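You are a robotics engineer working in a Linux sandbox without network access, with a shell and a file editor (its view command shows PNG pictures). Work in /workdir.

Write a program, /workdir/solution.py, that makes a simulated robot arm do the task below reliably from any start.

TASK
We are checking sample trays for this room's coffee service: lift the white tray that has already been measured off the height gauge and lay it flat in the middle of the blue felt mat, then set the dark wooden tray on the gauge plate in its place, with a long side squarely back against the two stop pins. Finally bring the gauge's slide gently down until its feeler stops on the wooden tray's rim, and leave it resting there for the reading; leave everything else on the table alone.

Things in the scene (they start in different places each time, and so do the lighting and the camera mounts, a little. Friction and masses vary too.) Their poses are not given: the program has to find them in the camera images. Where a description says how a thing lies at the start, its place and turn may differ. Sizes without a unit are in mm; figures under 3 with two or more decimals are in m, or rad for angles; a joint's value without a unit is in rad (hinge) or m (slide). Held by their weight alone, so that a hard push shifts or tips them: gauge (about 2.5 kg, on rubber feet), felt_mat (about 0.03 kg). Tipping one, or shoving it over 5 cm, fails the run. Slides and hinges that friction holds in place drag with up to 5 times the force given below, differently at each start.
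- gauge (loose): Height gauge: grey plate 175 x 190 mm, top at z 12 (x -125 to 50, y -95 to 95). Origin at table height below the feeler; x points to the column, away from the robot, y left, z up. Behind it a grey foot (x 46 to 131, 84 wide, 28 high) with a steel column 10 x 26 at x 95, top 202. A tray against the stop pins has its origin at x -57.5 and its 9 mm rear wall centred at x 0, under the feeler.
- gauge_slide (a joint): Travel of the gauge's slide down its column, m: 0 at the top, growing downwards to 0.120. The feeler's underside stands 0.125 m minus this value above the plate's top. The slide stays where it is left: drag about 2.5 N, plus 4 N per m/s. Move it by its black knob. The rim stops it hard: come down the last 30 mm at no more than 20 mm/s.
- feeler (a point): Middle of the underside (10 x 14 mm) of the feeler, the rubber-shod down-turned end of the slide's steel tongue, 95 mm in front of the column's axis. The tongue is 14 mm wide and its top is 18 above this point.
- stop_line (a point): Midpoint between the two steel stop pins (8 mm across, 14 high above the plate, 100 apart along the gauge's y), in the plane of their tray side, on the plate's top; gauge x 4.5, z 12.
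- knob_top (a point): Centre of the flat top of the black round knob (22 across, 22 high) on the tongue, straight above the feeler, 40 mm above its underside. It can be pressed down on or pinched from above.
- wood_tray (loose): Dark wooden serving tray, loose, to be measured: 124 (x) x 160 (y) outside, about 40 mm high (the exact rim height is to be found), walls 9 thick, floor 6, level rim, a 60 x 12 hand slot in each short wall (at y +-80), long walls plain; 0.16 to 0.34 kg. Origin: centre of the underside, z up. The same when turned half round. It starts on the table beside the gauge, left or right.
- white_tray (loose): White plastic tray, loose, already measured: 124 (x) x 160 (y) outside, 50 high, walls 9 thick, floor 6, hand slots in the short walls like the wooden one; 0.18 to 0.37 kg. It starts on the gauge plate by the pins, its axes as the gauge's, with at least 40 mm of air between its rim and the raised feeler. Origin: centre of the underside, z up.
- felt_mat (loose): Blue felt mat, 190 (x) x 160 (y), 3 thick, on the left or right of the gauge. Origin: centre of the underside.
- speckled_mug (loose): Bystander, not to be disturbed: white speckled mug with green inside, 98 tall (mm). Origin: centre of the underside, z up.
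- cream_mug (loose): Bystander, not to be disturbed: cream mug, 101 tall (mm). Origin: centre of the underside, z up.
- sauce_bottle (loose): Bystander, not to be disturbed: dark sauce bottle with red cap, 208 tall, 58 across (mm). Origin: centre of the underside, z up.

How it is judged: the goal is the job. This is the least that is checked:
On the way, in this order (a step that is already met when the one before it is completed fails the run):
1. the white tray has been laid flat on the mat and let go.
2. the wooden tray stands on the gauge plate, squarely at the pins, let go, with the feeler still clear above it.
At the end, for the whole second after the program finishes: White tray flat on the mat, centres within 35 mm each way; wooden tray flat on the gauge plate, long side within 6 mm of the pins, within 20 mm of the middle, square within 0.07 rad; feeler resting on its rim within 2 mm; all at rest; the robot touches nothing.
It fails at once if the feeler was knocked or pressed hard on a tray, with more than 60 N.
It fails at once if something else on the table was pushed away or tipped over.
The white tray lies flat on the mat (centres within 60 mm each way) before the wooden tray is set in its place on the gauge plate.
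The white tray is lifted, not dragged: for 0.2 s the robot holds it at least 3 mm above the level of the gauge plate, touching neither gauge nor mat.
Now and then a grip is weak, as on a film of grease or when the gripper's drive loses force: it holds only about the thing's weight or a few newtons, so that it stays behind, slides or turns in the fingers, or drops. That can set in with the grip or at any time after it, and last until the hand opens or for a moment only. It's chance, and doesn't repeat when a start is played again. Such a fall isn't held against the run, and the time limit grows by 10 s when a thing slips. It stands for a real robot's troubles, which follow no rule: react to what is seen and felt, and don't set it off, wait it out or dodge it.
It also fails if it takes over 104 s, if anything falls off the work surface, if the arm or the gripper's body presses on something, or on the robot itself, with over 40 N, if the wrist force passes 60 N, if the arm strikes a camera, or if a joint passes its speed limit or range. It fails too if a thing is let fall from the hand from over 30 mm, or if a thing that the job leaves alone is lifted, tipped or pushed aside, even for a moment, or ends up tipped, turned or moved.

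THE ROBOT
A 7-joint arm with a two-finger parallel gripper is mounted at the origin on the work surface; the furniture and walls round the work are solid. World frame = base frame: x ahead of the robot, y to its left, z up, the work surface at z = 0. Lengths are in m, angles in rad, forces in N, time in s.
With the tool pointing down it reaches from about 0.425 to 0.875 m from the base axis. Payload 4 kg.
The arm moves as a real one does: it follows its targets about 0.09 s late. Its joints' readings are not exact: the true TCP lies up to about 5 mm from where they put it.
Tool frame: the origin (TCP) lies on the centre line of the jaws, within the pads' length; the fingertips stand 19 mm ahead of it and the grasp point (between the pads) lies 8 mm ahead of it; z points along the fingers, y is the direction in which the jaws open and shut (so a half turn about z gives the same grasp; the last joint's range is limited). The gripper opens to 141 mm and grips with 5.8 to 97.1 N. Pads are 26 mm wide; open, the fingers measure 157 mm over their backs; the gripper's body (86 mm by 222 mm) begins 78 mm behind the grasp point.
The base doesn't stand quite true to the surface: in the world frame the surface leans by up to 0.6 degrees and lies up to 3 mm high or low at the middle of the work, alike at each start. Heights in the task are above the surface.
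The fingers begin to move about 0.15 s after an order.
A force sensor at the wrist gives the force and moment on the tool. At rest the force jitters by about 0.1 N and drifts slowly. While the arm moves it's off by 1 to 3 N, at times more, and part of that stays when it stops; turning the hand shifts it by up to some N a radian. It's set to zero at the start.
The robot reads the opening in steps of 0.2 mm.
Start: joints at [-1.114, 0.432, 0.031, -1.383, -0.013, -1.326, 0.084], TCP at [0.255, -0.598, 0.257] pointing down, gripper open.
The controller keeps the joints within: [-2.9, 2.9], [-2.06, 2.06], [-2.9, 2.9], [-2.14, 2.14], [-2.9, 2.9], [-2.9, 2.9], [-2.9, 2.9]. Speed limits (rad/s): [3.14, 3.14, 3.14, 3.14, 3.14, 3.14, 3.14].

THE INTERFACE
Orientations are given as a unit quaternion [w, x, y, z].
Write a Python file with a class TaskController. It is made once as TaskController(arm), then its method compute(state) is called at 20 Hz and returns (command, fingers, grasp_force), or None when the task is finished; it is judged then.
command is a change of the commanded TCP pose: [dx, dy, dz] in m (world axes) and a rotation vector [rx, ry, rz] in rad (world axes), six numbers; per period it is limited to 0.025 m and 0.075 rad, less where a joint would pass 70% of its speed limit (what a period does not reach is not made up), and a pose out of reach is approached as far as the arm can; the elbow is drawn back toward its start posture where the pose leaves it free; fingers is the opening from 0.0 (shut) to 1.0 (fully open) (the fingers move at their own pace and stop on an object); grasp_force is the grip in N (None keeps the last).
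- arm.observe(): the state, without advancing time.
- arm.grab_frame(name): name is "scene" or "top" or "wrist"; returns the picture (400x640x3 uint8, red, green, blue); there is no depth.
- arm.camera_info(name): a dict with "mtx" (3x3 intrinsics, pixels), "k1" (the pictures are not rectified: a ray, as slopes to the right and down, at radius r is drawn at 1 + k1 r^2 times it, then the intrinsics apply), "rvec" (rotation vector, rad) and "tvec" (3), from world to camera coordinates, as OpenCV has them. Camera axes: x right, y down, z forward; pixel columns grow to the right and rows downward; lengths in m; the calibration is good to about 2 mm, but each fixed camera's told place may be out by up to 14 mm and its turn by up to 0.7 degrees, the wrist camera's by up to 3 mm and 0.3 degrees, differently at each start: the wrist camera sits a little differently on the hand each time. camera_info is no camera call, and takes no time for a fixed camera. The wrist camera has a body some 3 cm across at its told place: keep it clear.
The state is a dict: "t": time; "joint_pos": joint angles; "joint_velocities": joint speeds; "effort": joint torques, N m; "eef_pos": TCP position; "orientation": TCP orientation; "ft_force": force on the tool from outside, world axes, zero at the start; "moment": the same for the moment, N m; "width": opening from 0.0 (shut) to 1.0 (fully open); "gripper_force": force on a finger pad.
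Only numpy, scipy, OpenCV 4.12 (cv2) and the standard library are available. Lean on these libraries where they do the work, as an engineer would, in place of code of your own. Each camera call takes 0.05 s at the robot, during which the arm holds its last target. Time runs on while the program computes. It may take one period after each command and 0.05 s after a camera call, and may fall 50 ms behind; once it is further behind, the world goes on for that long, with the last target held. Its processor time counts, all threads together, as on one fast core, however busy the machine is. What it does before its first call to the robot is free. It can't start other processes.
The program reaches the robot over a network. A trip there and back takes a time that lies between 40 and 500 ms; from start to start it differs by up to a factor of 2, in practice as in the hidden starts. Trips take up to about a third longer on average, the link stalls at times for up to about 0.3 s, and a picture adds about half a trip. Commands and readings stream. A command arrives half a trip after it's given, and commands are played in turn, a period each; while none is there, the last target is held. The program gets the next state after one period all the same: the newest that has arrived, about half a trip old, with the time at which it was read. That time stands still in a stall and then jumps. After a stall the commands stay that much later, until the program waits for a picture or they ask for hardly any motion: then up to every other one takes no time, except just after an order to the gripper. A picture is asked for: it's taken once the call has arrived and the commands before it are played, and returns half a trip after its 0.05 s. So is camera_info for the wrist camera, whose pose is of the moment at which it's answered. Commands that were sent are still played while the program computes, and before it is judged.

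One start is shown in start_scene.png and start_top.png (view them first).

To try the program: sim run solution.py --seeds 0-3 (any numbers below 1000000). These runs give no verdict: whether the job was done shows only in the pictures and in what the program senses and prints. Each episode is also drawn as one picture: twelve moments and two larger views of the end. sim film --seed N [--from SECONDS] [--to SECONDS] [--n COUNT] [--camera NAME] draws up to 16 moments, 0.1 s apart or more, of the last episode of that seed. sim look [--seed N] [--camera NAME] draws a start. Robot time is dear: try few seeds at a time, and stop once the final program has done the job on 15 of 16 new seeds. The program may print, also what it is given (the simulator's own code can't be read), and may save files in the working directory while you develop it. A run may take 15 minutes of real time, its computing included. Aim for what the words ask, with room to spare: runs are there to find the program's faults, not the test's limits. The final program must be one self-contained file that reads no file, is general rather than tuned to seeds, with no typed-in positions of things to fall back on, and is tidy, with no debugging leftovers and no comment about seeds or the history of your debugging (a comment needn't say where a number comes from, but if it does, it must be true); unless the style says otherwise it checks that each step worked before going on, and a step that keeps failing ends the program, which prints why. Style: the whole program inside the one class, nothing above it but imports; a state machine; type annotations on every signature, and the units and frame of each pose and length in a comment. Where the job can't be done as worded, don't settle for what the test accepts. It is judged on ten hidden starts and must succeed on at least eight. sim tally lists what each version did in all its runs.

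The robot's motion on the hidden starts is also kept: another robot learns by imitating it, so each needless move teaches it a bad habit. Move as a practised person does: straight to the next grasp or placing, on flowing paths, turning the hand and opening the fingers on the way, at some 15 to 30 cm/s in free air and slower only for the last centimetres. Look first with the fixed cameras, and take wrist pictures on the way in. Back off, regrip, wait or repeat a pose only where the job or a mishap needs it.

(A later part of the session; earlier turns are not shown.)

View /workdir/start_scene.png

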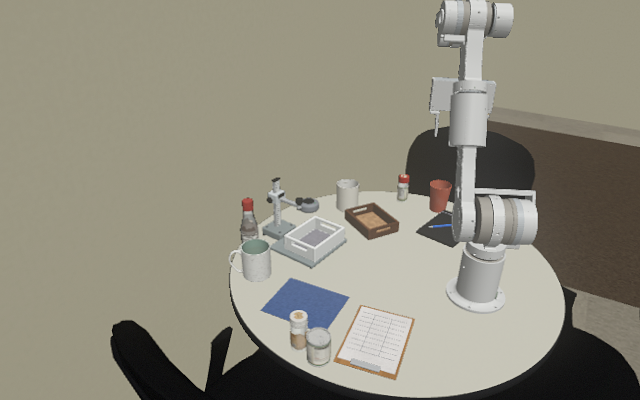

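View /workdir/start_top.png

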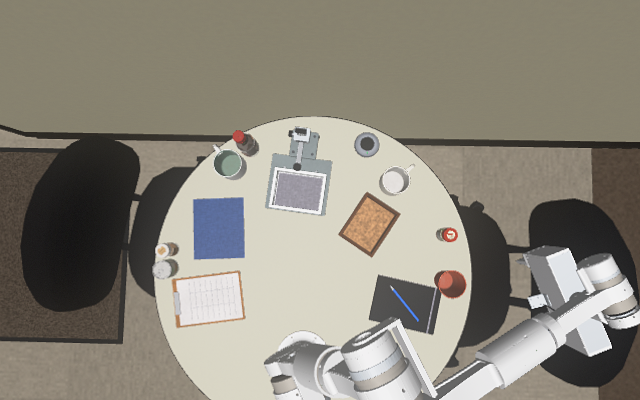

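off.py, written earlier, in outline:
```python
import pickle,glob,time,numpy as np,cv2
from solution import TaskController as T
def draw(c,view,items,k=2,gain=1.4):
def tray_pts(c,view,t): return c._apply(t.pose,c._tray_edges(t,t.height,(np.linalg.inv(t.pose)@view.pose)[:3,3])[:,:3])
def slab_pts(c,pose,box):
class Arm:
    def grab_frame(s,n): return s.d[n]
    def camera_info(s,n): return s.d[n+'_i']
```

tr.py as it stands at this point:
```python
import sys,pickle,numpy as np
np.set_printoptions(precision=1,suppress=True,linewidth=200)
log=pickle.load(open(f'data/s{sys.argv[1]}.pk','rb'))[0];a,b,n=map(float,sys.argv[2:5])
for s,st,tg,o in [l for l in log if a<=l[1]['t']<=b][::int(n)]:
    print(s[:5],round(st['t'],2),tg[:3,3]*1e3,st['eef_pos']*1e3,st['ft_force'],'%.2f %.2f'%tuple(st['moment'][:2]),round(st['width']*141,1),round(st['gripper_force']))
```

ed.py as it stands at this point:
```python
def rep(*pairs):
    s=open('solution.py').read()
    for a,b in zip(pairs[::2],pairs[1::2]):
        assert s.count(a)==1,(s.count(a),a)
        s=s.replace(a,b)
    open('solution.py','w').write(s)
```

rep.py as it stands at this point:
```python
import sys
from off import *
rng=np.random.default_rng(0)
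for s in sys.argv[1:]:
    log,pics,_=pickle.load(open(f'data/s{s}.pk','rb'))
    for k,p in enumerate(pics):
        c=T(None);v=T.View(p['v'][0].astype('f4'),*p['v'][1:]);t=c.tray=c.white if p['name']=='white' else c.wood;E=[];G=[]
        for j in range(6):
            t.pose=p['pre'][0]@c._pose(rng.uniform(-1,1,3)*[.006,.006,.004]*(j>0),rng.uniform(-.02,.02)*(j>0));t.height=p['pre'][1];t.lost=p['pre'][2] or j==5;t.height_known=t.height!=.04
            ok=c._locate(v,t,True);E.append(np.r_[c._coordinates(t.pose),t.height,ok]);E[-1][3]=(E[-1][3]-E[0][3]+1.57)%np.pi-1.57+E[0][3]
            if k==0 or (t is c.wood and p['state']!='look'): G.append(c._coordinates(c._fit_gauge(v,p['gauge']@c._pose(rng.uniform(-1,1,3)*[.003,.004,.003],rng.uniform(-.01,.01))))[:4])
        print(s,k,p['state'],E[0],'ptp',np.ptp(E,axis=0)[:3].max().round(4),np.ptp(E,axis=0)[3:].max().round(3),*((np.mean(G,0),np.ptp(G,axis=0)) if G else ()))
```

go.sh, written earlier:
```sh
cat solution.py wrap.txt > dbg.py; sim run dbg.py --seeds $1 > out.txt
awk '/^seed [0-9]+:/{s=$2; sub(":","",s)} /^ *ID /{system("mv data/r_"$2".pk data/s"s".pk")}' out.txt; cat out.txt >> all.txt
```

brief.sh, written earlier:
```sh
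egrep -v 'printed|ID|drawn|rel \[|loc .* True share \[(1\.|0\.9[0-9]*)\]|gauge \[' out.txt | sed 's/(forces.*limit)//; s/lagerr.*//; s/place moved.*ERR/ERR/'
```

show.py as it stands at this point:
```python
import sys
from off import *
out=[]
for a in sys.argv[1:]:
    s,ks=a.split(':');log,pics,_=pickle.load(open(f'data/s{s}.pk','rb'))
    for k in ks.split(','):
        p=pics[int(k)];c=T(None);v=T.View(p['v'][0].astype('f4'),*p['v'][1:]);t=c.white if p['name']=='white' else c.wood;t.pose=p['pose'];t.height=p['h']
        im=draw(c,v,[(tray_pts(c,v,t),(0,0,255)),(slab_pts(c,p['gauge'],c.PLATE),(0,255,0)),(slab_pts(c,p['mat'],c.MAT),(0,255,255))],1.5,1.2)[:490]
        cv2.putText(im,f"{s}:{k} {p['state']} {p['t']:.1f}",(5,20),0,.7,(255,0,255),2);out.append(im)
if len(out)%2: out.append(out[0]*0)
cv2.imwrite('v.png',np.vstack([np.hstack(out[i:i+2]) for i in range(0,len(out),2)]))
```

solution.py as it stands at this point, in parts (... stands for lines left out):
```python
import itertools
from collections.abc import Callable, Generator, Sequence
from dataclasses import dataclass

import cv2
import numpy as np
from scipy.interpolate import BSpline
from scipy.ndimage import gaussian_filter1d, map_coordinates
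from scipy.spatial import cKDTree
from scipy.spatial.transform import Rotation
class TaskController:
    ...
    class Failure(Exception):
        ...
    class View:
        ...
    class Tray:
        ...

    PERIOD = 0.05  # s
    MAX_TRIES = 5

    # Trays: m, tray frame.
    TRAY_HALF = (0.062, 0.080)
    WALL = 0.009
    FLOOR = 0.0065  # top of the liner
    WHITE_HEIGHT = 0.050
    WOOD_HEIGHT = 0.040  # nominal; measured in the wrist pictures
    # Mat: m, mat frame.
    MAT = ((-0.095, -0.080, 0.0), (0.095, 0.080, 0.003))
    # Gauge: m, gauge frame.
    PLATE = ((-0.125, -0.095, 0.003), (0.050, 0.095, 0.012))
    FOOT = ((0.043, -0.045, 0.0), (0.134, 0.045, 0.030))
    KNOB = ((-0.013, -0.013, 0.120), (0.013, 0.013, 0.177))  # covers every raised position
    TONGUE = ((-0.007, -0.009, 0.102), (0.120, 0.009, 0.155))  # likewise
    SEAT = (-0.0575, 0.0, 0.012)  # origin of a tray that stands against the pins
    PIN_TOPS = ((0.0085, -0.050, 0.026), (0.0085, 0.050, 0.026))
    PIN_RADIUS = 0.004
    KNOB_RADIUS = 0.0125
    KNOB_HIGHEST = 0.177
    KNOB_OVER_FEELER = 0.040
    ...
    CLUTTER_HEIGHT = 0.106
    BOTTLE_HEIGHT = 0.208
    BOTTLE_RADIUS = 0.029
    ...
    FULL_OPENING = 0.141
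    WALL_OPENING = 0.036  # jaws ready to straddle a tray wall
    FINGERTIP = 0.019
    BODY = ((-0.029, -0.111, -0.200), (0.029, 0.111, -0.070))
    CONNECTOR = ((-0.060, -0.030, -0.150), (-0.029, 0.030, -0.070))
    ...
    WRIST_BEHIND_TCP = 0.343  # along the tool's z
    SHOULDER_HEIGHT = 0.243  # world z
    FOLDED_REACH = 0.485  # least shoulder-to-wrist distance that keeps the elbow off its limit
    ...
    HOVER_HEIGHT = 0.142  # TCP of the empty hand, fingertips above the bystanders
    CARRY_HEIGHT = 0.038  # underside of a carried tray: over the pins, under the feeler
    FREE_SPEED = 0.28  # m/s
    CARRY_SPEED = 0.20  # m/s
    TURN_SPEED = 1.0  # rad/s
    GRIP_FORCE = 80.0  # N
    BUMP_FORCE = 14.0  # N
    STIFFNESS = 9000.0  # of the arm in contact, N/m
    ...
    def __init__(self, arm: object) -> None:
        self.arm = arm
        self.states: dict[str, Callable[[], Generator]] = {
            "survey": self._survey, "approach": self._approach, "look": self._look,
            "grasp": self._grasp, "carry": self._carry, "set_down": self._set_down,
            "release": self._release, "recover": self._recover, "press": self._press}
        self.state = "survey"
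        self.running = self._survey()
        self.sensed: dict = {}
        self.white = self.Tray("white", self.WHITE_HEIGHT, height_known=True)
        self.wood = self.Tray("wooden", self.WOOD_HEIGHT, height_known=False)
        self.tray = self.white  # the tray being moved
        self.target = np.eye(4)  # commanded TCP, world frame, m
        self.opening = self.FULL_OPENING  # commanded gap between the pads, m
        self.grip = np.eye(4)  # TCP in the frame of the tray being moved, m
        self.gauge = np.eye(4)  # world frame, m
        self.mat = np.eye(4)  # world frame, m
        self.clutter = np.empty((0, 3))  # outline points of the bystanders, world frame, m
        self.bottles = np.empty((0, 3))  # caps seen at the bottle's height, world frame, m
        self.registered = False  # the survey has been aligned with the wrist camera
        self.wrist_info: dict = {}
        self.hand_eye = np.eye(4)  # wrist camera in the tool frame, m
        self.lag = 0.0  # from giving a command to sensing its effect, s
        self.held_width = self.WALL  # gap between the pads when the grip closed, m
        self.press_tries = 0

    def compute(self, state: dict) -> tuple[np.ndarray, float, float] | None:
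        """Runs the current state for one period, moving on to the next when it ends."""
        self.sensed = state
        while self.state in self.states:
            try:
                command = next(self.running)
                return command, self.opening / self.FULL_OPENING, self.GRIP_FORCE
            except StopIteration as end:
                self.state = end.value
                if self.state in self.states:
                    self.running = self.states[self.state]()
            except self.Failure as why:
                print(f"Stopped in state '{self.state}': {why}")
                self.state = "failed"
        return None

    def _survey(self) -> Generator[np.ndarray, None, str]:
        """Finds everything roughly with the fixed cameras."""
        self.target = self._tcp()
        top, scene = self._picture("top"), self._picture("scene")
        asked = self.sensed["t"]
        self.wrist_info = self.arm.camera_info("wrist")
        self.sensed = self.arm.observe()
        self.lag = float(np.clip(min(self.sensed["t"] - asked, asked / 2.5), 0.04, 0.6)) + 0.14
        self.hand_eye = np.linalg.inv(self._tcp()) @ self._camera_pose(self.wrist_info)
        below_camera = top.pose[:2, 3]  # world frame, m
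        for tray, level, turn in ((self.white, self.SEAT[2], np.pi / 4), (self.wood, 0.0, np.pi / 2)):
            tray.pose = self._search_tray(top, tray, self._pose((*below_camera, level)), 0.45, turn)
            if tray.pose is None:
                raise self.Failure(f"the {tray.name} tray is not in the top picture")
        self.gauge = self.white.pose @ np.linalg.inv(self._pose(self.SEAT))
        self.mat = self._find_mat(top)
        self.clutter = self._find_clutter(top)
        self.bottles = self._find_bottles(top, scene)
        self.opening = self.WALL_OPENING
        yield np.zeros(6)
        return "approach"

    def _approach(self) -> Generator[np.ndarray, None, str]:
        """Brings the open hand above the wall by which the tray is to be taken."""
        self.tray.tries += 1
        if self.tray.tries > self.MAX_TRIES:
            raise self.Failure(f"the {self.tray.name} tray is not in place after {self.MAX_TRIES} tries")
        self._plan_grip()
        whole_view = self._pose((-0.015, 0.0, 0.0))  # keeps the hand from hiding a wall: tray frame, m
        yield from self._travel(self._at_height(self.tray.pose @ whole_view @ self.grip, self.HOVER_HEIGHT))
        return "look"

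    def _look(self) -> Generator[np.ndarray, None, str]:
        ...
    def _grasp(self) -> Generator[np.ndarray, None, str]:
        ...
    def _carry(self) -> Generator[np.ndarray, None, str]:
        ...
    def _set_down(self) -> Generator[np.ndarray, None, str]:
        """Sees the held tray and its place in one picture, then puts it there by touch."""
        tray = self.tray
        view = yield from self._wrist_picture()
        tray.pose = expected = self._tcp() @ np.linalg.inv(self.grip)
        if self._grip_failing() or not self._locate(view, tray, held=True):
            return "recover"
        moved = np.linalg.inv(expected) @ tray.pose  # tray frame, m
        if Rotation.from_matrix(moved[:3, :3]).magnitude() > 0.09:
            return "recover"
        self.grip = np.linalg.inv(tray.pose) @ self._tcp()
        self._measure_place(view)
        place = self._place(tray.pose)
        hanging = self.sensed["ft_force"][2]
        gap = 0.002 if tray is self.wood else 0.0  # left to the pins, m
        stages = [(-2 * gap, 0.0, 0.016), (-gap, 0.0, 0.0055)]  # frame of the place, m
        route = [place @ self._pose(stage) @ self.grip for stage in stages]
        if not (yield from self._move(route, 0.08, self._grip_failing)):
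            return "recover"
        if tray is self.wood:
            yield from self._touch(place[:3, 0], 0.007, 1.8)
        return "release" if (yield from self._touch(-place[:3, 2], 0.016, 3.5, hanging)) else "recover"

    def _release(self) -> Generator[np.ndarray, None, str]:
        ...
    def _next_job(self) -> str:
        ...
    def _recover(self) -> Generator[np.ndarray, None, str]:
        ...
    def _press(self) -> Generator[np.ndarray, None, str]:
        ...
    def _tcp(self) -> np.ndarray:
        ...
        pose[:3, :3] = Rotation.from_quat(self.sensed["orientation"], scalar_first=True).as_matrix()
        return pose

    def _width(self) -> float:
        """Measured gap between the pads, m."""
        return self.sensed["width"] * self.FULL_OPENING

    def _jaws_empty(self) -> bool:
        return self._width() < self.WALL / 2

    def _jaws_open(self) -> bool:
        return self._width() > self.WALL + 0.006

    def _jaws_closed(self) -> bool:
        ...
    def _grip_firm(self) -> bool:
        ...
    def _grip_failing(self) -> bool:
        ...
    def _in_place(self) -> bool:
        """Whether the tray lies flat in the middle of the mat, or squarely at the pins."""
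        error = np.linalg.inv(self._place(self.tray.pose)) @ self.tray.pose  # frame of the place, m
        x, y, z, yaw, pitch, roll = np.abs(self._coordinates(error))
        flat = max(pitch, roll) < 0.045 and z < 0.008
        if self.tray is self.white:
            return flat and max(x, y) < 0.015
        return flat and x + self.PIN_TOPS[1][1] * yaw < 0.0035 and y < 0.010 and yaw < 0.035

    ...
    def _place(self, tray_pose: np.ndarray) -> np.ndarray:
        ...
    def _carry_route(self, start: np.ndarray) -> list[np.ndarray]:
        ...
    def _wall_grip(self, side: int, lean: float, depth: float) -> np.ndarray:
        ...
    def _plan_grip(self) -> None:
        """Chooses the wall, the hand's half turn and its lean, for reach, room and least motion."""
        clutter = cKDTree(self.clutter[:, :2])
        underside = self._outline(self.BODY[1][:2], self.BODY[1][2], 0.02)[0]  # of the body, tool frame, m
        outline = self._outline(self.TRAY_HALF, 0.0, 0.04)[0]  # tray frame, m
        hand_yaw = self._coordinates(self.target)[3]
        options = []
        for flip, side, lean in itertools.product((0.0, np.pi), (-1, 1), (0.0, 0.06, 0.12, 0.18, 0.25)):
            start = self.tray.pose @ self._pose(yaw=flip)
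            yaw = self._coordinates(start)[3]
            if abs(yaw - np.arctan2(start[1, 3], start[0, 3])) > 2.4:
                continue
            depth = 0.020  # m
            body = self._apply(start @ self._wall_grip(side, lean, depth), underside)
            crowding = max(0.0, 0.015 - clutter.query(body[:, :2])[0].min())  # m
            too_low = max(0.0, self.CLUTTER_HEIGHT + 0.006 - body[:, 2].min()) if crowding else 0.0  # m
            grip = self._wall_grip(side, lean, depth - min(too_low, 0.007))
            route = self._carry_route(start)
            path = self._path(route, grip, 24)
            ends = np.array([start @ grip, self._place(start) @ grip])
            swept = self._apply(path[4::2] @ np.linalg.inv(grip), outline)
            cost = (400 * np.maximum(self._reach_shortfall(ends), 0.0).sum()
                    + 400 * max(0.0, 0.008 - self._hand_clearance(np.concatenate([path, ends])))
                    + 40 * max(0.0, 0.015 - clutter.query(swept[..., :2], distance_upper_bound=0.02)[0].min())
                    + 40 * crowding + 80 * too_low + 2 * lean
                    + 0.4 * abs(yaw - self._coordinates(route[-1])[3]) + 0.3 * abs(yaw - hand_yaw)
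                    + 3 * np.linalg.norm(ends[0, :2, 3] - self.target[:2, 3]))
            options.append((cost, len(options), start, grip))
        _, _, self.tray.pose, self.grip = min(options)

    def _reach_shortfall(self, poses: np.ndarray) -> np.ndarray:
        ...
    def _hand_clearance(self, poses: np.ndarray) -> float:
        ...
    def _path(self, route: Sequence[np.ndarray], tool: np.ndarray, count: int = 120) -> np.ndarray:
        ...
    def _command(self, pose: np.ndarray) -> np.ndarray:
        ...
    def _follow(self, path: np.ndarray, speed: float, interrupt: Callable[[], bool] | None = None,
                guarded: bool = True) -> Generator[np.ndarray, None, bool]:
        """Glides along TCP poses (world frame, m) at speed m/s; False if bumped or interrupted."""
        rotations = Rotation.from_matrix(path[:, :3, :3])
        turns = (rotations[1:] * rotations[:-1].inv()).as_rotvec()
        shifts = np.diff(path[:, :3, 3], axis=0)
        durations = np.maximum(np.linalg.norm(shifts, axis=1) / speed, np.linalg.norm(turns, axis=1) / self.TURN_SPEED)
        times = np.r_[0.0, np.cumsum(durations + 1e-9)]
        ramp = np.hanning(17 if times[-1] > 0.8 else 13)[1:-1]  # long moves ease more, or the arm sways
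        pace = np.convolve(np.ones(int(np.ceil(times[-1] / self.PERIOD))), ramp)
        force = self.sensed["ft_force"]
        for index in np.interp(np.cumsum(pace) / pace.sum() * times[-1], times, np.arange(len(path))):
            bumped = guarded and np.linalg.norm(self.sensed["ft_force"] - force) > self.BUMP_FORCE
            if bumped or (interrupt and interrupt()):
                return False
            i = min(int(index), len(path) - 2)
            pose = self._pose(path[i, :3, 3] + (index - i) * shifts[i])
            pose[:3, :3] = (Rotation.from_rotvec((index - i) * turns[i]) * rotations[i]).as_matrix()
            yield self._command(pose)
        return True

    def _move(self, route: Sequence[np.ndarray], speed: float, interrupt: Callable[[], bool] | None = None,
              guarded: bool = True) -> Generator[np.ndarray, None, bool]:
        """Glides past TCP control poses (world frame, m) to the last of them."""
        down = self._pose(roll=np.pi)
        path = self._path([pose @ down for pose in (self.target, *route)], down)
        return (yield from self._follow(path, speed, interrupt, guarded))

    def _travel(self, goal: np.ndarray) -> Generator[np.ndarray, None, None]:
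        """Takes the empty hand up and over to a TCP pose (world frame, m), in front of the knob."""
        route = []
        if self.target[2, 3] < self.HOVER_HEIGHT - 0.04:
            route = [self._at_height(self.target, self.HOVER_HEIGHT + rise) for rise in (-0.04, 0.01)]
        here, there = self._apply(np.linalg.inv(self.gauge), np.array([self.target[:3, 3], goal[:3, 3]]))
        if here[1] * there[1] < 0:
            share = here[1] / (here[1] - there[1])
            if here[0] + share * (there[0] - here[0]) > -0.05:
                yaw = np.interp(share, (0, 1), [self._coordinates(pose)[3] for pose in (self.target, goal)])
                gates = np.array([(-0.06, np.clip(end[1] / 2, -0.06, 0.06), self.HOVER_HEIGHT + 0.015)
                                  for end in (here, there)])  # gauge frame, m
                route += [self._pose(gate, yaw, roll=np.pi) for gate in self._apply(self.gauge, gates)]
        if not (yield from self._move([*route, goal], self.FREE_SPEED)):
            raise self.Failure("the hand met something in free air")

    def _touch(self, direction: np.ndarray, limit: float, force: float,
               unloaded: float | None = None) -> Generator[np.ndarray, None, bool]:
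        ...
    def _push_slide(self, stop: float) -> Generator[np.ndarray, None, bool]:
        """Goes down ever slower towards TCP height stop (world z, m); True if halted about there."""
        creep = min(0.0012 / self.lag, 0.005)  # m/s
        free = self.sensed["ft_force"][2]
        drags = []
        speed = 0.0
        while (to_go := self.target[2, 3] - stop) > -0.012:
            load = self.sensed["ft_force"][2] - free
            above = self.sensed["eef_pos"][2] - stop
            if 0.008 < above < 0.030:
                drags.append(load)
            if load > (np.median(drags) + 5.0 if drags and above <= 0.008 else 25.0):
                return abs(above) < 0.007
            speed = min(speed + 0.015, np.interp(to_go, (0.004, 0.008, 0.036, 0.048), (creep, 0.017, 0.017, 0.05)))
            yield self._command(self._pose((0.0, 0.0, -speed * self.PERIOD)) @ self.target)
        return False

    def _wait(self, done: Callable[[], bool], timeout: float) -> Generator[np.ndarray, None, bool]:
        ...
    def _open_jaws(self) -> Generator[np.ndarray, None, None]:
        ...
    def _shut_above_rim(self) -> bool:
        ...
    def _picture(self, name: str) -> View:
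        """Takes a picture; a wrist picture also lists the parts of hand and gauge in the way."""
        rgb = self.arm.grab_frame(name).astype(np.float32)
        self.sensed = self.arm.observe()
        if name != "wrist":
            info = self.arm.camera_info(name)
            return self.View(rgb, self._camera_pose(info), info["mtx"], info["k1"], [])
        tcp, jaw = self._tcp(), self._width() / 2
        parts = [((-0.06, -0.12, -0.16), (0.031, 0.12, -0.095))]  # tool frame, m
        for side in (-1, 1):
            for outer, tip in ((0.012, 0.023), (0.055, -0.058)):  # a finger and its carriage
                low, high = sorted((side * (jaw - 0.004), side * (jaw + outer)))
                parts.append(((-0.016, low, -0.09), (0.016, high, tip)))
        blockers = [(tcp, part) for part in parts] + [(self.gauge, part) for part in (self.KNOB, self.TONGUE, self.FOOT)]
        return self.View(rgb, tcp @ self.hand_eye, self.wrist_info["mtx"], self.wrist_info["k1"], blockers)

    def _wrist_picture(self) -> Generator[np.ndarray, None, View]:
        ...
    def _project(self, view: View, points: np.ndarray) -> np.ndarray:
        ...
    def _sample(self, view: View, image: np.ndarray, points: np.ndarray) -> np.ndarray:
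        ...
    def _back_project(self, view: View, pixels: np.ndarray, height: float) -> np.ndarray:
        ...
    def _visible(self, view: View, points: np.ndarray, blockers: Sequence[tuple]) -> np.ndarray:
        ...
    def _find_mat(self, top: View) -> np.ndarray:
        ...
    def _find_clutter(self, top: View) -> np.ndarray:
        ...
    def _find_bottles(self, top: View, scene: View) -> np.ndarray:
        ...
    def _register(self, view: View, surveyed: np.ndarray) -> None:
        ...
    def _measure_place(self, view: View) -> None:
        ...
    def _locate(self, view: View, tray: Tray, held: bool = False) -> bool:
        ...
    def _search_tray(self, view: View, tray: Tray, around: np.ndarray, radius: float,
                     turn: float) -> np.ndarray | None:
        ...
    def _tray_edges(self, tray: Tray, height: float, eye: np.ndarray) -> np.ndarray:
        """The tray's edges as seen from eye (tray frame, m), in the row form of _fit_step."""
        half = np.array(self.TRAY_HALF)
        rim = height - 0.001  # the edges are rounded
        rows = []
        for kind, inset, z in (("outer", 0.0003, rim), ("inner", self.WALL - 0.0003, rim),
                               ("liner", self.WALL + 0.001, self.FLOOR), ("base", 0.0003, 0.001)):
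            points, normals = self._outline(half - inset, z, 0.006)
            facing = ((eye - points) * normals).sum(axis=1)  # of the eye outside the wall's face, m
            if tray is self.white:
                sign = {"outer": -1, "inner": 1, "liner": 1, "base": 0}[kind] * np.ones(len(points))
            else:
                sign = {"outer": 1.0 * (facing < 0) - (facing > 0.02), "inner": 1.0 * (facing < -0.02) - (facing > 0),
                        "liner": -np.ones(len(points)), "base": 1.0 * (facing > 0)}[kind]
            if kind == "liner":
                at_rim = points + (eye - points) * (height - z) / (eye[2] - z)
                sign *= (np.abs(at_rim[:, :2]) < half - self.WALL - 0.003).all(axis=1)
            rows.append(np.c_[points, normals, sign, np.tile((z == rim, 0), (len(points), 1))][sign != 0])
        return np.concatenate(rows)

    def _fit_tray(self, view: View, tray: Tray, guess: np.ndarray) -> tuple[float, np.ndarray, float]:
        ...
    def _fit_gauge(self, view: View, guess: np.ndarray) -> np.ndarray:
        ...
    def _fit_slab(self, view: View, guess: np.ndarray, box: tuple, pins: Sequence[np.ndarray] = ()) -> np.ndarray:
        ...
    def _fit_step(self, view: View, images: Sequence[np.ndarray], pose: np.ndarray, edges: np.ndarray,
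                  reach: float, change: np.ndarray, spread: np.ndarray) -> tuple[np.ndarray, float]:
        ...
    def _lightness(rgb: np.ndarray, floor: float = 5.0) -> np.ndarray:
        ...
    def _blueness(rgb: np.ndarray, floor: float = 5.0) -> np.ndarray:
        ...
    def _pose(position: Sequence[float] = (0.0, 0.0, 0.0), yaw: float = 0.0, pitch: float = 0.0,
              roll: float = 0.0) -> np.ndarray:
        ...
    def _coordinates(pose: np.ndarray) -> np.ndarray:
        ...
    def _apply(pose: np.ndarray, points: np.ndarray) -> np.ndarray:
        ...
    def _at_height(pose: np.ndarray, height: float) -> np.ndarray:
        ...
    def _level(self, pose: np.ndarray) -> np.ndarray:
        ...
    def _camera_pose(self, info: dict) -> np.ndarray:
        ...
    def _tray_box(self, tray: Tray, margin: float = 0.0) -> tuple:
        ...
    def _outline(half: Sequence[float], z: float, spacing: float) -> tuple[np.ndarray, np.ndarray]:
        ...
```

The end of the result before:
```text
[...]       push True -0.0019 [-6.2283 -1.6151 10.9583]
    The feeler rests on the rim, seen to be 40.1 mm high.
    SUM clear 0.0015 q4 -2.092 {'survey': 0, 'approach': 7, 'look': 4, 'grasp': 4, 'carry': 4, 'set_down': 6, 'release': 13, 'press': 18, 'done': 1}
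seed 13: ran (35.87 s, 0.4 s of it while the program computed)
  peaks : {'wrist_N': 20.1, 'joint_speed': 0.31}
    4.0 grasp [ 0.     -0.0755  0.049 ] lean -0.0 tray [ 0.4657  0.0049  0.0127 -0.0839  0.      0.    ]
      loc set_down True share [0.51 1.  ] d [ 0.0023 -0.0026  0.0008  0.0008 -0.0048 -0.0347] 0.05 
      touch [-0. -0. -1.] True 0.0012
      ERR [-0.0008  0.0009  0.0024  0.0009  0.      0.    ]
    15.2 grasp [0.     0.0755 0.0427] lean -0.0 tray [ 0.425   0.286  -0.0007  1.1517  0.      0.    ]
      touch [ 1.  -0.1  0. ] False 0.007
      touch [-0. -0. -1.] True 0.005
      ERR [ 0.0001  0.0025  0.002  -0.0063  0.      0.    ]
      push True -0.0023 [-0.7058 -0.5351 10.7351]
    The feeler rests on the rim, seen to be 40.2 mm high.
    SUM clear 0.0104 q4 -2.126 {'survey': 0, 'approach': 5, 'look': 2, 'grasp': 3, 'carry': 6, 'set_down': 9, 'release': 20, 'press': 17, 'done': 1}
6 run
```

```bash
cd /workdir; python3 show.py 11:2 10:0 8:0 13:5; grep -n 'gauge \[' out.txt; OPENBLAS_NUM_THREADS=1 python3 - <<'E'
from off import *
log,pics,fx=pickle.load(open('data/s12.pk','rb'));c=T(None);c.gauge=pics[-1]['gauge'];c.hand_eye=c._pose((.0833,-.0175,-.178))
cl=[c._hand_clearance(l[2][None]) for l in log if l[0] not in('press','done')];i=np.argmin(cl);print(cl[i],log[i][0],log[i][1]['t'],c._coordinates(np.linalg.inv(c.gauge)@log[i][2]))
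log=pickle.load(open('data/s8.pk','rb'))[0]
for l in log[60:130:8]: print(l[0],c._coordinates(l[2]))
src=open('solution.py').read()
D=[[p for p in pickle.load(open(f'data/s{s}.pk','rb'))[1] if p['name']=='white' and p['state']=='release'][0] for s in range(14)]
print([int(np.sign((np.linalg.inv(p['pose'])@p['tcp'])[1,3])) for p in D])
for ins,fl,ri in[(1,6.5,1),(1.5,6.5,1),(1,7,1),(1.5,7,1),(2,6.5,1),(1.5,7,1.5),(1.5,7,.5)]:
    ns={};exec(src.replace('self.WALL + 0.001,',f'self.WALL + {ins/1e3},').replace('FLOOR = 0.0065',f'FLOOR = {fl/1e3}').replace('height - 0.001 ',f'height - {ri/1e3} '),ns);c=ns['TaskController'](None)
    F=[c._fit_tray(T.View(p['v'][0].astype('f4'),*p['v'][1:]),c.white,c._level(p['pose'])) for p in D]
    print(ins,fl,ri,np.mean([f[0] for f in F]).round(3),np.array([c._coordinates(f[1])[5]*1e3 for f in F]).round(),np.array([c._coordinates(f[1])[4]*1e3 for f in F]).round())
E
python3 tr.py 13 22 26 3
```

View /workdir/v.png

```text
6:      gauge [ 0.5102 -0.0109  0.0019  0.0807] bottles [[0.6199 0.1345 0.1999]] lag 0.39
29:      gauge [ 0.4957 -0.0632  0.0017  0.0812] bottles [[0.6273 0.1582 0.1997]] lag 0.34
53:      gauge [ 0.5334  0.0536 -0.002  -0.1029] bottles [[0.6323 0.1875 0.196 ]] lag 0.31
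76:      gauge [ 0.5276 -0.0171 -0.0007 -0.141 ] bottles [[0.6096 0.1457 0.1973]] lag 0.38
99:      gauge [ 0.5938  0.0246  0.0008 -0.0993] bottles [[0.6566 0.1758 0.1988]] lag 0.44
122:      gauge [ 0.525  -0.0062  0.0007 -0.0744] bottles [[0.6456 0.176  0.1987]] lag 0.36
0.009271989148709837 set_down 25.5833 [-0.052   0.0772  0.0528  0.0064  0.0056  3.1301]
grasp [ 0.4217 -0.0989  0.1391  0.0743  0.25    3.1416]
grasp [ 0.4321 -0.0962  0.0829  0.0843  0.25    3.1416]
grasp [ 0.4321 -0.0962  0.0623  0.0843  0.25    3.1416]
grasp [ 0.4321 -0.0962  0.0623  0.0843  0.25    3.1416]
carry [ 0.4321 -0.0961  0.0645  0.0843  0.25    3.1416]
carry [ 0.4253 -0.0585  0.0862  0.0828  0.25    3.1416]
carry [0.404  0.0181 0.0864 0.0535 0.25   3.1416]
carry [0.3771 0.0888 0.0864 0.001  0.25   3.1416]
carry [ 0.368   0.1112  0.0864 -0.0176  0.25    3.1416]
[1, -1, -1, 1, -1, -1, 1, -1, -1, 1, -1, -1, -1, -1]
1 6.5 1 0.987 [  0. -15. -21.   2. -22. -21.   3. -18.  -3.  -2. -15. -38. -17. -19.] [-1. 10.  0.  3. 12.  5.  2.  5. 10. -2.  7. 16.  8.  4.]
1.5 6.5 1 0.988 [ -5.  -3. -18.  -4. -12. -10.  -3. -10.  -8.  -8.  -5. -26.  -7.  -8.] [ 4. 14.  6.  7. 13.  8.  5. 11. 12.  5. 11. 18. 11.  8.]
1 7 1 0.978 [  8. -25. -22.  18. -33. -27.  13. -26.   1.   2. -22. -47. -24. -26.] [-2.  9. -4. 18. 15.  3.  8.  5.  8. -6.  7. 13.  7.  2.]
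1.5 7 1 0.988 [ -1. -11. -20.   0. -18. -16.   2. -17.  -7.  -3. -11. -35. -13. -14.] [ 0. 12.  2.  3. 12.  5.  3.  9. 10. -0.  9. 17. 10.  5.]
2 6.5 1 0.989 [-11.   2. -14.  -9.   0.  -0.  -9.   2. -10. -15.   6. -15.   5.  -4.] [10. 17. 11. 12. 12. 10. 10. 14. 13. 11. 14. 21. 15. 11.]
1.5 7 1.5 0.988 [  5. -19. -21.   8. -26. -23.  10. -24.  -7.   0. -19. -44. -20. -21.] [-3.  9. -2.  3. 14.  4.  6.  5.  7. -4.  8. 16.  8.  4.]
1.5 7 0.5 0.988 [ -5.  -4. -17.  -4. -12. -10.  -3. -10.  -8.  -9.  -5. -25.  -7. -10.] [ 4. 14.  6.  7. 13.  8.  5. 11. 12.  5. 11. 18. 11.  7.]
set_d 22.03 [476.   75.3  59.6] [472.9  76.3  59.7] [ 0.9 -0.8 -2.4] 0.25 -0.01 8.5 80
set_d 22.18 [476.7  75.3  59.6] [473.6  76.4  59.7] [ 0.9 -0.8 -2.9] 0.26 -0.03 8.5 80
set_d 22.33 [477.3  75.2  59.6] [474.   76.5  59.7] [ 0.6 -0.6 -2.6] 0.27 0.02 8.5 80
set_d 22.48 [478.   75.2  59.6] [474.1  76.5  59.7] [ 0.8 -0.7 -2.3] 0.25 0.02 8.5 80
set_d 22.63 [478.4  75.1  59.4] [474.2  76.3  59.8] [ 0.3 -0.8 -2.9] 0.27 0.04 8.5 80
set_d 22.78 [478.4  75.1  58.7] [474.4  76.2  59.5] [-1.3 -0.3 -2.5] 0.31 0.50 8.5 80
set_d 22.93 [478.4  75.1  58.1] [474.5  76.3  59.3] [-3.4 -0.8 -1.6] 0.22 0.98 8.5 80
set_d 23.07 [478.4  75.1  57.4] [474.7  76.5  59.1] [-5.  -0.7 -1.7] 0.16 1.44 8.5 80
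set_d 23.07 [478.4  75.1  56.8] [474.7  76.5  59.1] [-5.  -0.7 -1.7] 0.16 1.44 8.5 80
set_d 23.38 [478.4  75.1  56.1] [474.7  76.9  58.4] [-5.2 -0.8 -1.7] 0.17 1.41 8.5 80
set_d 23.53 [478.4  75.1  55.5] [474.8  77.1  57.9] [-5.4 -0.9 -1.5] 0.17 1.43 8.5 80
set_d 23.68 [478.4  75.1  54.8] [474.8  77.3  57.4] [-6.1 -1.  -1.4] 0.14 1.62 8.5 80
set_d 23.83 [478.4  75.1  54.1] [474.9  77.6  56.9] [-7.2 -1.2 -1.1] 0.13 1.80 8.5 80
set_d 23.98 [478.4  75.1  53.5] [475.   77.9  56.5] [-7.9 -1.3 -1. ] 0.07 1.98 8.5 80
set_d 24.13 [478.4  75.1  54.6] [475.   78.2  56.1] [-9.3 -1.4  0.9] -0.01 2.21 8.5 80
relea 24.28 [478.4  75.1  54.6] [474.9  78.2  55.8] [-10.7  -1.4   4. ] -0.08 2.36 8.5 80
relea 24.43 [478.4  75.1  54.6] [474.8  78.3  55.5] [-11.8  -1.8   7.6] -0.13 2.52 8.5 80
relea 24.58 [478.4  75.1  54.6] [474.7  78.3  55.3] [-13.4  -1.7  12.5] -0.09 2.77 8.5 80
relea 24.73 [478.4  75.1  54.6] [474.7  78.3  55.3] [-14.1  -0.5  13.6] 0.09 2.89 8.5 80
press 24.88 [478.4  75.1  54.7] [482.1  78.9  55.9] [ 3.4 -1.   1. ] 0.05 -0.33 16.2 0
press 25.69 [478.4  75.1  56.8] [478.3  74.5  54.6] [ 0.9 -1.1  0. ] -0.00 -0.02 36.0 0
press 25.84 [478.4  75.1  66.3] [478.1  75.4  54.8] [ 0.6 -0.6 -0.1] 0.04 -0.01 36.0 0
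press 25.99 [478.4  75.1  86.5] [477.5  75.8  55.8] [ 0.8 -0.6 -0.3] 0.03 -0.02 36.0 0
```

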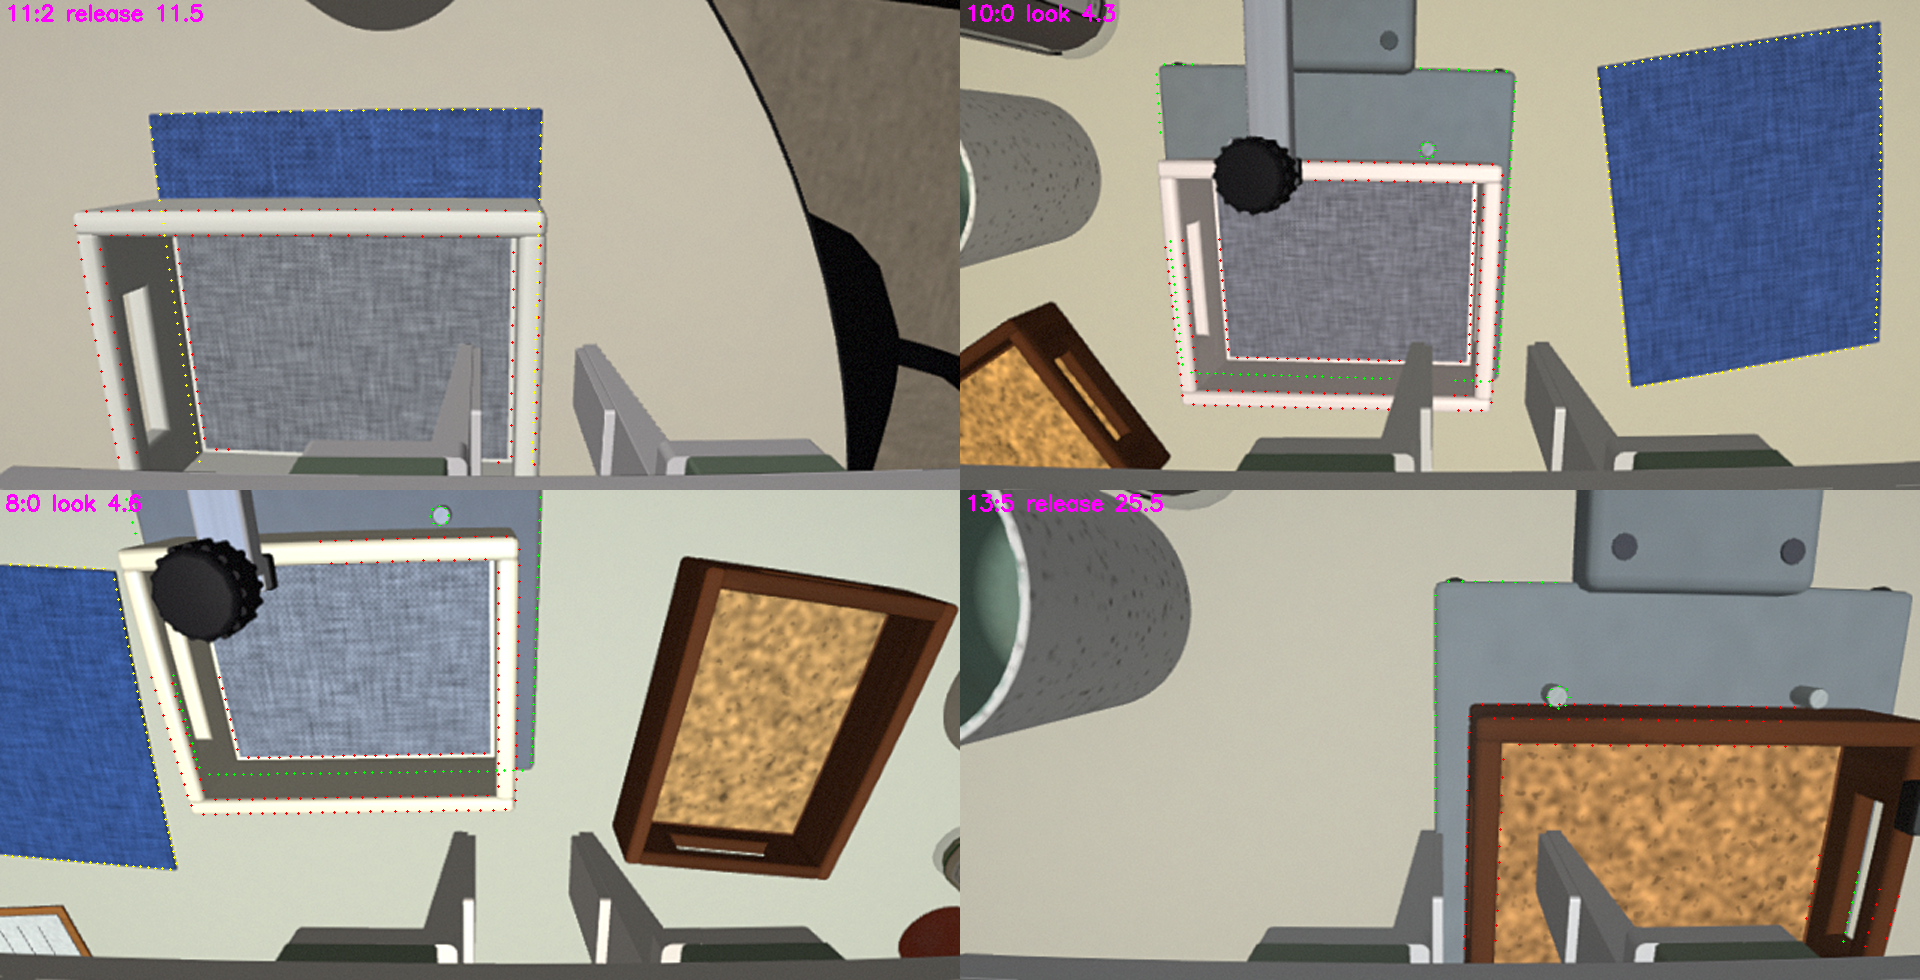

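```bash
cd /workdir; python3 - <<'E'
from ed import rep
rep('self.WALL + 0.001,','self.WALL + 0.0016,','0.007, 1.8)','0.010, 1.5)','< 0.045 and z','< 0.05 and z','max(x, y) < 0.015','max(x, y) < 0.012',
'+ 2 * lean','+ 3 * lean','> -0.012:','> -0.016:','return abs(above) < 0.007','return above <= 0.008','(0.004, 0.008, 0.036, 0.048)','(0.0035, 0.007, 0.035, 0.047)',
'''        force = self.sensed["ft_force"]
        for index''','''        passed = [self.target]
        for index''',
'''            bumped = guarded and np.linalg.norm(self.sensed["ft_force"] - force) > self.BUMP_FORCE
            if bumped or (interrupt and interrupt()):
                return False
''','''            if guarded and not self._unobstructed():
                for pose in passed[:-round(self.lag / self.PERIOD) - 6:-1]:
                    yield self._command(pose)
                yield from self._wait(self._unobstructed, 2 * self.lag)
                return False
            if interrupt and interrupt():
                return False
''','''            yield self._command(pose)
        return True
''','''            passed.append(pose)
            yield self._command(pose)
        return True
''','''at speed m/s; False if bumped or interrupted."""''','''at speed m/s.

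        Returns False if interrupted, or after backing out of a bump.
        """''',
'''        self.sensed = state
''','''        if state["t"] != self.sensed.get("t"):
            self.loads.append(np.linalg.norm(state["ft_force"]))
        self.sensed = state
''','''        self.sensed: dict = {}
''','''        self.sensed: dict = {}
        self.loads: deque = deque(maxlen=3)  # latest sizes of the wrist force, N
''','import itertools\n','import itertools\nfrom collections import deque\n',
'''    def _jaws_empty(''','''    def _unobstructed(self) -> bool:
        """False under a lasting load; the short jolt of a stalled link does not count."""
        return min(self.loads) < self.BUMP_FORCE

    def _jaws_empty(''',
'''    def _travel(self, goal: np.ndarray) -> Generator[np.ndarray, None, None]:''','''    def _travel(self, goal: np.ndarray) -> Generator[np.ndarray, None, bool]:''',
'''        if not (yield from self._move([*route, goal], self.FREE_SPEED)):
            raise self.Failure("the hand met something in free air")
''','''        return (yield from self._move([*route, goal], self.FREE_SPEED))
''',
'''        yield from self._travel(self._at_height(self.tray.pose @ whole_view @ self.grip, self.HOVER_HEIGHT))
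        return "look"
''','''        if (yield from self._travel(self._at_height(self.tray.pose @ whole_view @ self.grip, self.HOVER_HEIGHT))):
            return "look"
        print(f"The hand met something on its way to the {self.tray.name} tray: going higher.")
        yield from self._move([self._at_height(self.target, self.target[2, 3] + 0.05)], 0.1)
        return "approach"
''',
'''        self.sensed = self.arm.observe()
        if name''','''        self.sensed = self.arm.observe()
        self.loads.append(np.linalg.norm(self.sensed["ft_force"]))
        if name''')
E
cat > inj.txt <<'E'
Base2=TaskController
class TaskController(Base2):
    done_inj=(); left=0; n=0; at=None
    def compute(s,st):
        r=super().compute(st)
        if r is None: return r
        if s.state=='carry' and s.tray.name not in s.done_inj:
            if s.at is None: s.at=np.random.default_rng().uniform(.02,.15)
            y=abs((np.linalg.inv(s.gauge)@s.target@np.linalg.inv(s.grip))[1,3])
            if (y>s.at-.015 if s.tray is s.white else y<s.at+.05):
                s.done_inj+=(s.tray.name,); s.left=5; print('INJECT',round(st['t'],1),round(y,3)); s.at=None
        if s.left: s.left-=1; return r[0],.11,r[2]
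        return r
E
sed 's/wrap.txt/wrap.txt inj.txt/' go.sh > goi.sh; sh goi.sh 14-17; sh brief.sh; grep drawn out.txt
```

```text
seed 14: ran (46.48 s, 0.53 s of it while the program computed)
  peaks : {'wrist_N': 15.13, 'joint_speed': 0.29}
    4.8 grasp [0.     0.0755 0.049 ] lean -0.0 tray [ 0.4382  0.0523  0.0126 -0.1254  0.      0.    ]
    INJECT 7.8 0.105
    The grip on the white tray failed: taking it again.
      touch [ 0.  0. -1.] False 0.0
    11.9 grasp [ 0.     -0.0755  0.049 ] lean -0.0 tray [ 0.4403  0.1873  0.0095 -0.1423 -0.0019 -0.0921]
      touch [-0. -0. -1.] True 0.005
      ERR [-0.0001  0.0002  0.0008 -0.0008  0.      0.    ]
    21.7 grasp [-0.0105  0.0755  0.0384] lean 0.12 tray [ 0.4304 -0.3173  0.0039  0.3315  0.      0.    ]
    INJECT 25.3 0.167
    The grip on the wooden tray failed: taking it again.
      touch [ 0.  0. -1.] False 0.0
    27.8 grasp [-0.0178  0.0755  0.0382] lean 0.18 tray [ 0.4189 -0.0849  0.0098 -0.0274 -0.0041  0.0877]
      touch [ 1.  -0.1  0. ] True 0.0033
      touch [-0. -0. -1.] True 0.0054
      ERR [ 0.0002 -0.0004  0.0014 -0.0009  0.      0.    ]
      push True -0.0006 [-3.3005 -0.005   7.7276]
    The feeler rests on the rim, seen to be 39.5 mm high.
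    SUM clear 0.0074 q4 -2.121 {'survey': 0, 'approach': 6, 'look': 3, 'grasp': 4, 'carry': 4, 'recover': 8, 'set_down': 6, 'release': 15, 'press': 14, 'done': 1}
seed 15: ran (47.93 s, 0.6 s of it while the program computed)
  peaks : {'wrist_N': 16.82, 'joint_speed': 0.37}
    4.0 grasp [ 0.     -0.0755  0.049 ] lean -0.0 tray [ 0.5134 -0.0188  0.0134 -0.1424  0.      0.    ]
    INJECT 6.9 0.101
    The grip on the white tray failed: taking it again.
      touch [ 0.  0. -1.] False 0.0
    9.3 grasp [ 0.     -0.0755  0.049 ] lean -0.0 tray [ 0.4724 -0.1377  0.0126 -0.0605  0.0026  0.0725]
      loc set_down True share [0.51 1.  ] d [ 0.0016  0.0026 -0.0012 -0.0002  0.0036 -0.0134] 0.05 
      touch [-0. -0. -1.] True 0.0024
      ERR [-0.0016 -0.0002  0.0022 -0.0007  0.      0.    ]
    18.7 grasp [-0.0033 -0.0755  0.0383] lean 0.06 tray [ 0.4168  0.2781  0.0008 -0.1079  0.      0.    ]
    The grip on the wooden tray failed: taking it again.
      touch [ 0.  0. -1.] False 0.0
    23.3 grasp [-0.0033 -0.0755  0.0383] lean 0.06 tray [ 0.4173  0.2716  0.001  -0.0877  0.      0.    ]
    INJECT 26.8 0.104
    The grip on the wooden tray failed: taking it again.
      touch [ 0.  0. -1.] False 0.0
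    29.3 grasp [ 0.     -0.0755  0.0383] lean -0.0 tray [ 0.499   0.0769  0.0143 -0.1396  0.      0.    ]
      touch [ 1.  -0.1  0. ] True 0.004
      touch [-0. -0. -1.] True 0.0036
      ERR [0.0001 0.0008 0.002  0.0078 0.     0.    ]
      push True -0.0035 [-3.3448 -1.3827 12.1098]
    The feeler rests on the rim, seen to be 39.3 mm high.
    SUM clear 0.0115 q4 -2.105 {'survey': 0, 'approach': 7, 'look': 7, 'grasp': 4, 'carry': 6, 'recover': 9, 'set_down': 8, 'release': 15, 'press': 17, 'done': 1}
seed 16: ran (42.93 s, 0.53 s of it while the program computed)
  peaks : {'wrist_N': 17.62, 'joint_speed': 0.24}
    3.9 grasp [-0.0105 -0.0755  0.0489] lean 0.12 tray [ 0.4312  0.0092  0.0145 -0.0383  0.      0.    ]
    INJECT 6.4 0.037
    The grip on the white tray failed: taking it again.
      touch [ 0.  0. -1.] False 0.0
    8.8 grasp [-0.0105 -0.0755  0.0489] lean 0.12 tray [ 0.4233 -0.0402  0.0145 -0.0633  0.      0.    ]
      loc set_down True share [0.56 1.  ] d [ 0.0009  0.0002 -0.001   0.0002  0.0098 -0.0185] 0.05 
      touch [-0. -0. -1.] True 0.0031
      ERR [-0.0005  0.0007  0.0023  0.0012  0.      0.    ]
    18.4 grasp [-0.0178 -0.0755  0.038 ] lean 0.18 tray [0.3813 0.2404 0.0013 0.2445 0.     0.    ]
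    INJECT 21.1 0.16
    The grip on the wooden tray failed: taking it again.
      touch [ 0.  0. -1.] False 0.0
    24.3 grasp [-0.0033  0.0755  0.0383] lean 0.06 tray [ 0.4099  0.1524  0.0108  0.0571 -0.0039 -0.0954]
      touch [ 1. -0.  0.] True 0.0048
      touch [-0. -0. -1.] True 0.0052
      ERR [ 0.0002  0.003   0.0016 -0.007   0.      0.    ]
      push True -0.0026 [-2.0336  0.4476  8.1612]
    The feeler rests on the rim, seen to be 39.3 mm high.
    SUM clear 0.0077 q4 -2.097 {'survey': 0, 'approach': 7, 'look': 3, 'grasp': 4, 'carry': 7, 'recover': 9, 'set_down': 8, 'release': 16, 'press': 18, 'done': 1}
seed 17: ran (47.4 s, 0.76 s of it while the program computed)
  peaks : {'wrist_N': 15.3, 'joint_speed': 0.32}
      loc look True share [0.91 0.4  0.33 0.34 0.83 0.84 0.66 0.96] d [ 0.0121 -0.0152  0.0013  0.0275  0.      0.    ] 0.05 
    4.2 grasp [ 0.     -0.0755  0.049 ] lean -0.0 tray [ 0.4518 -0.0367  0.0133 -0.0439  0.      0.    ]
    INJECT 7.9 0.134
    The grip on the white tray failed: taking it again.
      touch [ 0.  0. -1.] False 0.0
    10.5 grasp [ 0.     -0.0755  0.049 ] lean -0.0 tray [ 0.4267 -0.1938  0.0116 -0.1137  0.0091  0.0498]
      loc set_down True share [0.48 0.99] d [ 0.0019  0.0006 -0.0015 -0.0001 -0.001  -0.0134] 0.05 
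      touch [-0. -0. -1.] True 0.0021
      ERR [-0.001   0.0007  0.0018 -0.0006  0.      0.    ]
    20.8 grasp [-0.0033 -0.0755  0.038 ] lean 0.06 tray [ 0.4533  0.2507  0.0005 -0.2967  0.      0.    ]
    INJECT 24.4 0.147
    The grip on the wooden tray failed: taking it again.
      touch [ 0.  0. -1.] False 0.0
    27.1 grasp [-0.0033 -0.0755  0.038 ] lean 0.06 tray [ 0.445   0.093   0.0113 -0.0986 -0.0019 -0.1254]
      touch [ 1. -0.  0.] True 0.0045
      touch [-0. -0. -1.] True 0.0049
      ERR [-0.0003  0.0006  0.0022  0.0127  0.      0.    ]
      push True -0.0008 [-3.325  -1.7068  9.7043]
    The feeler rests on the rim, seen to be 39.0 mm high.
    SUM clear 0.0087 q4 -2.095 {'survey': 0, 'approach': 5, 'look': 5, 'grasp': 4, 'carry': 5, 'recover': 5, 'set_down': 9, 'release': 15, 'press': 16, 'done': 3}
4 run
seed 14 drawn, picture: /workdir/pics/film_22_14.png
seed 15 drawn, picture: /workdir/pics/film_22_15.png
seed 16 drawn, picture: /workdir/pics/film_22_16.png
seed 17 drawn, picture: /workdir/pics/film_22_17.png
```

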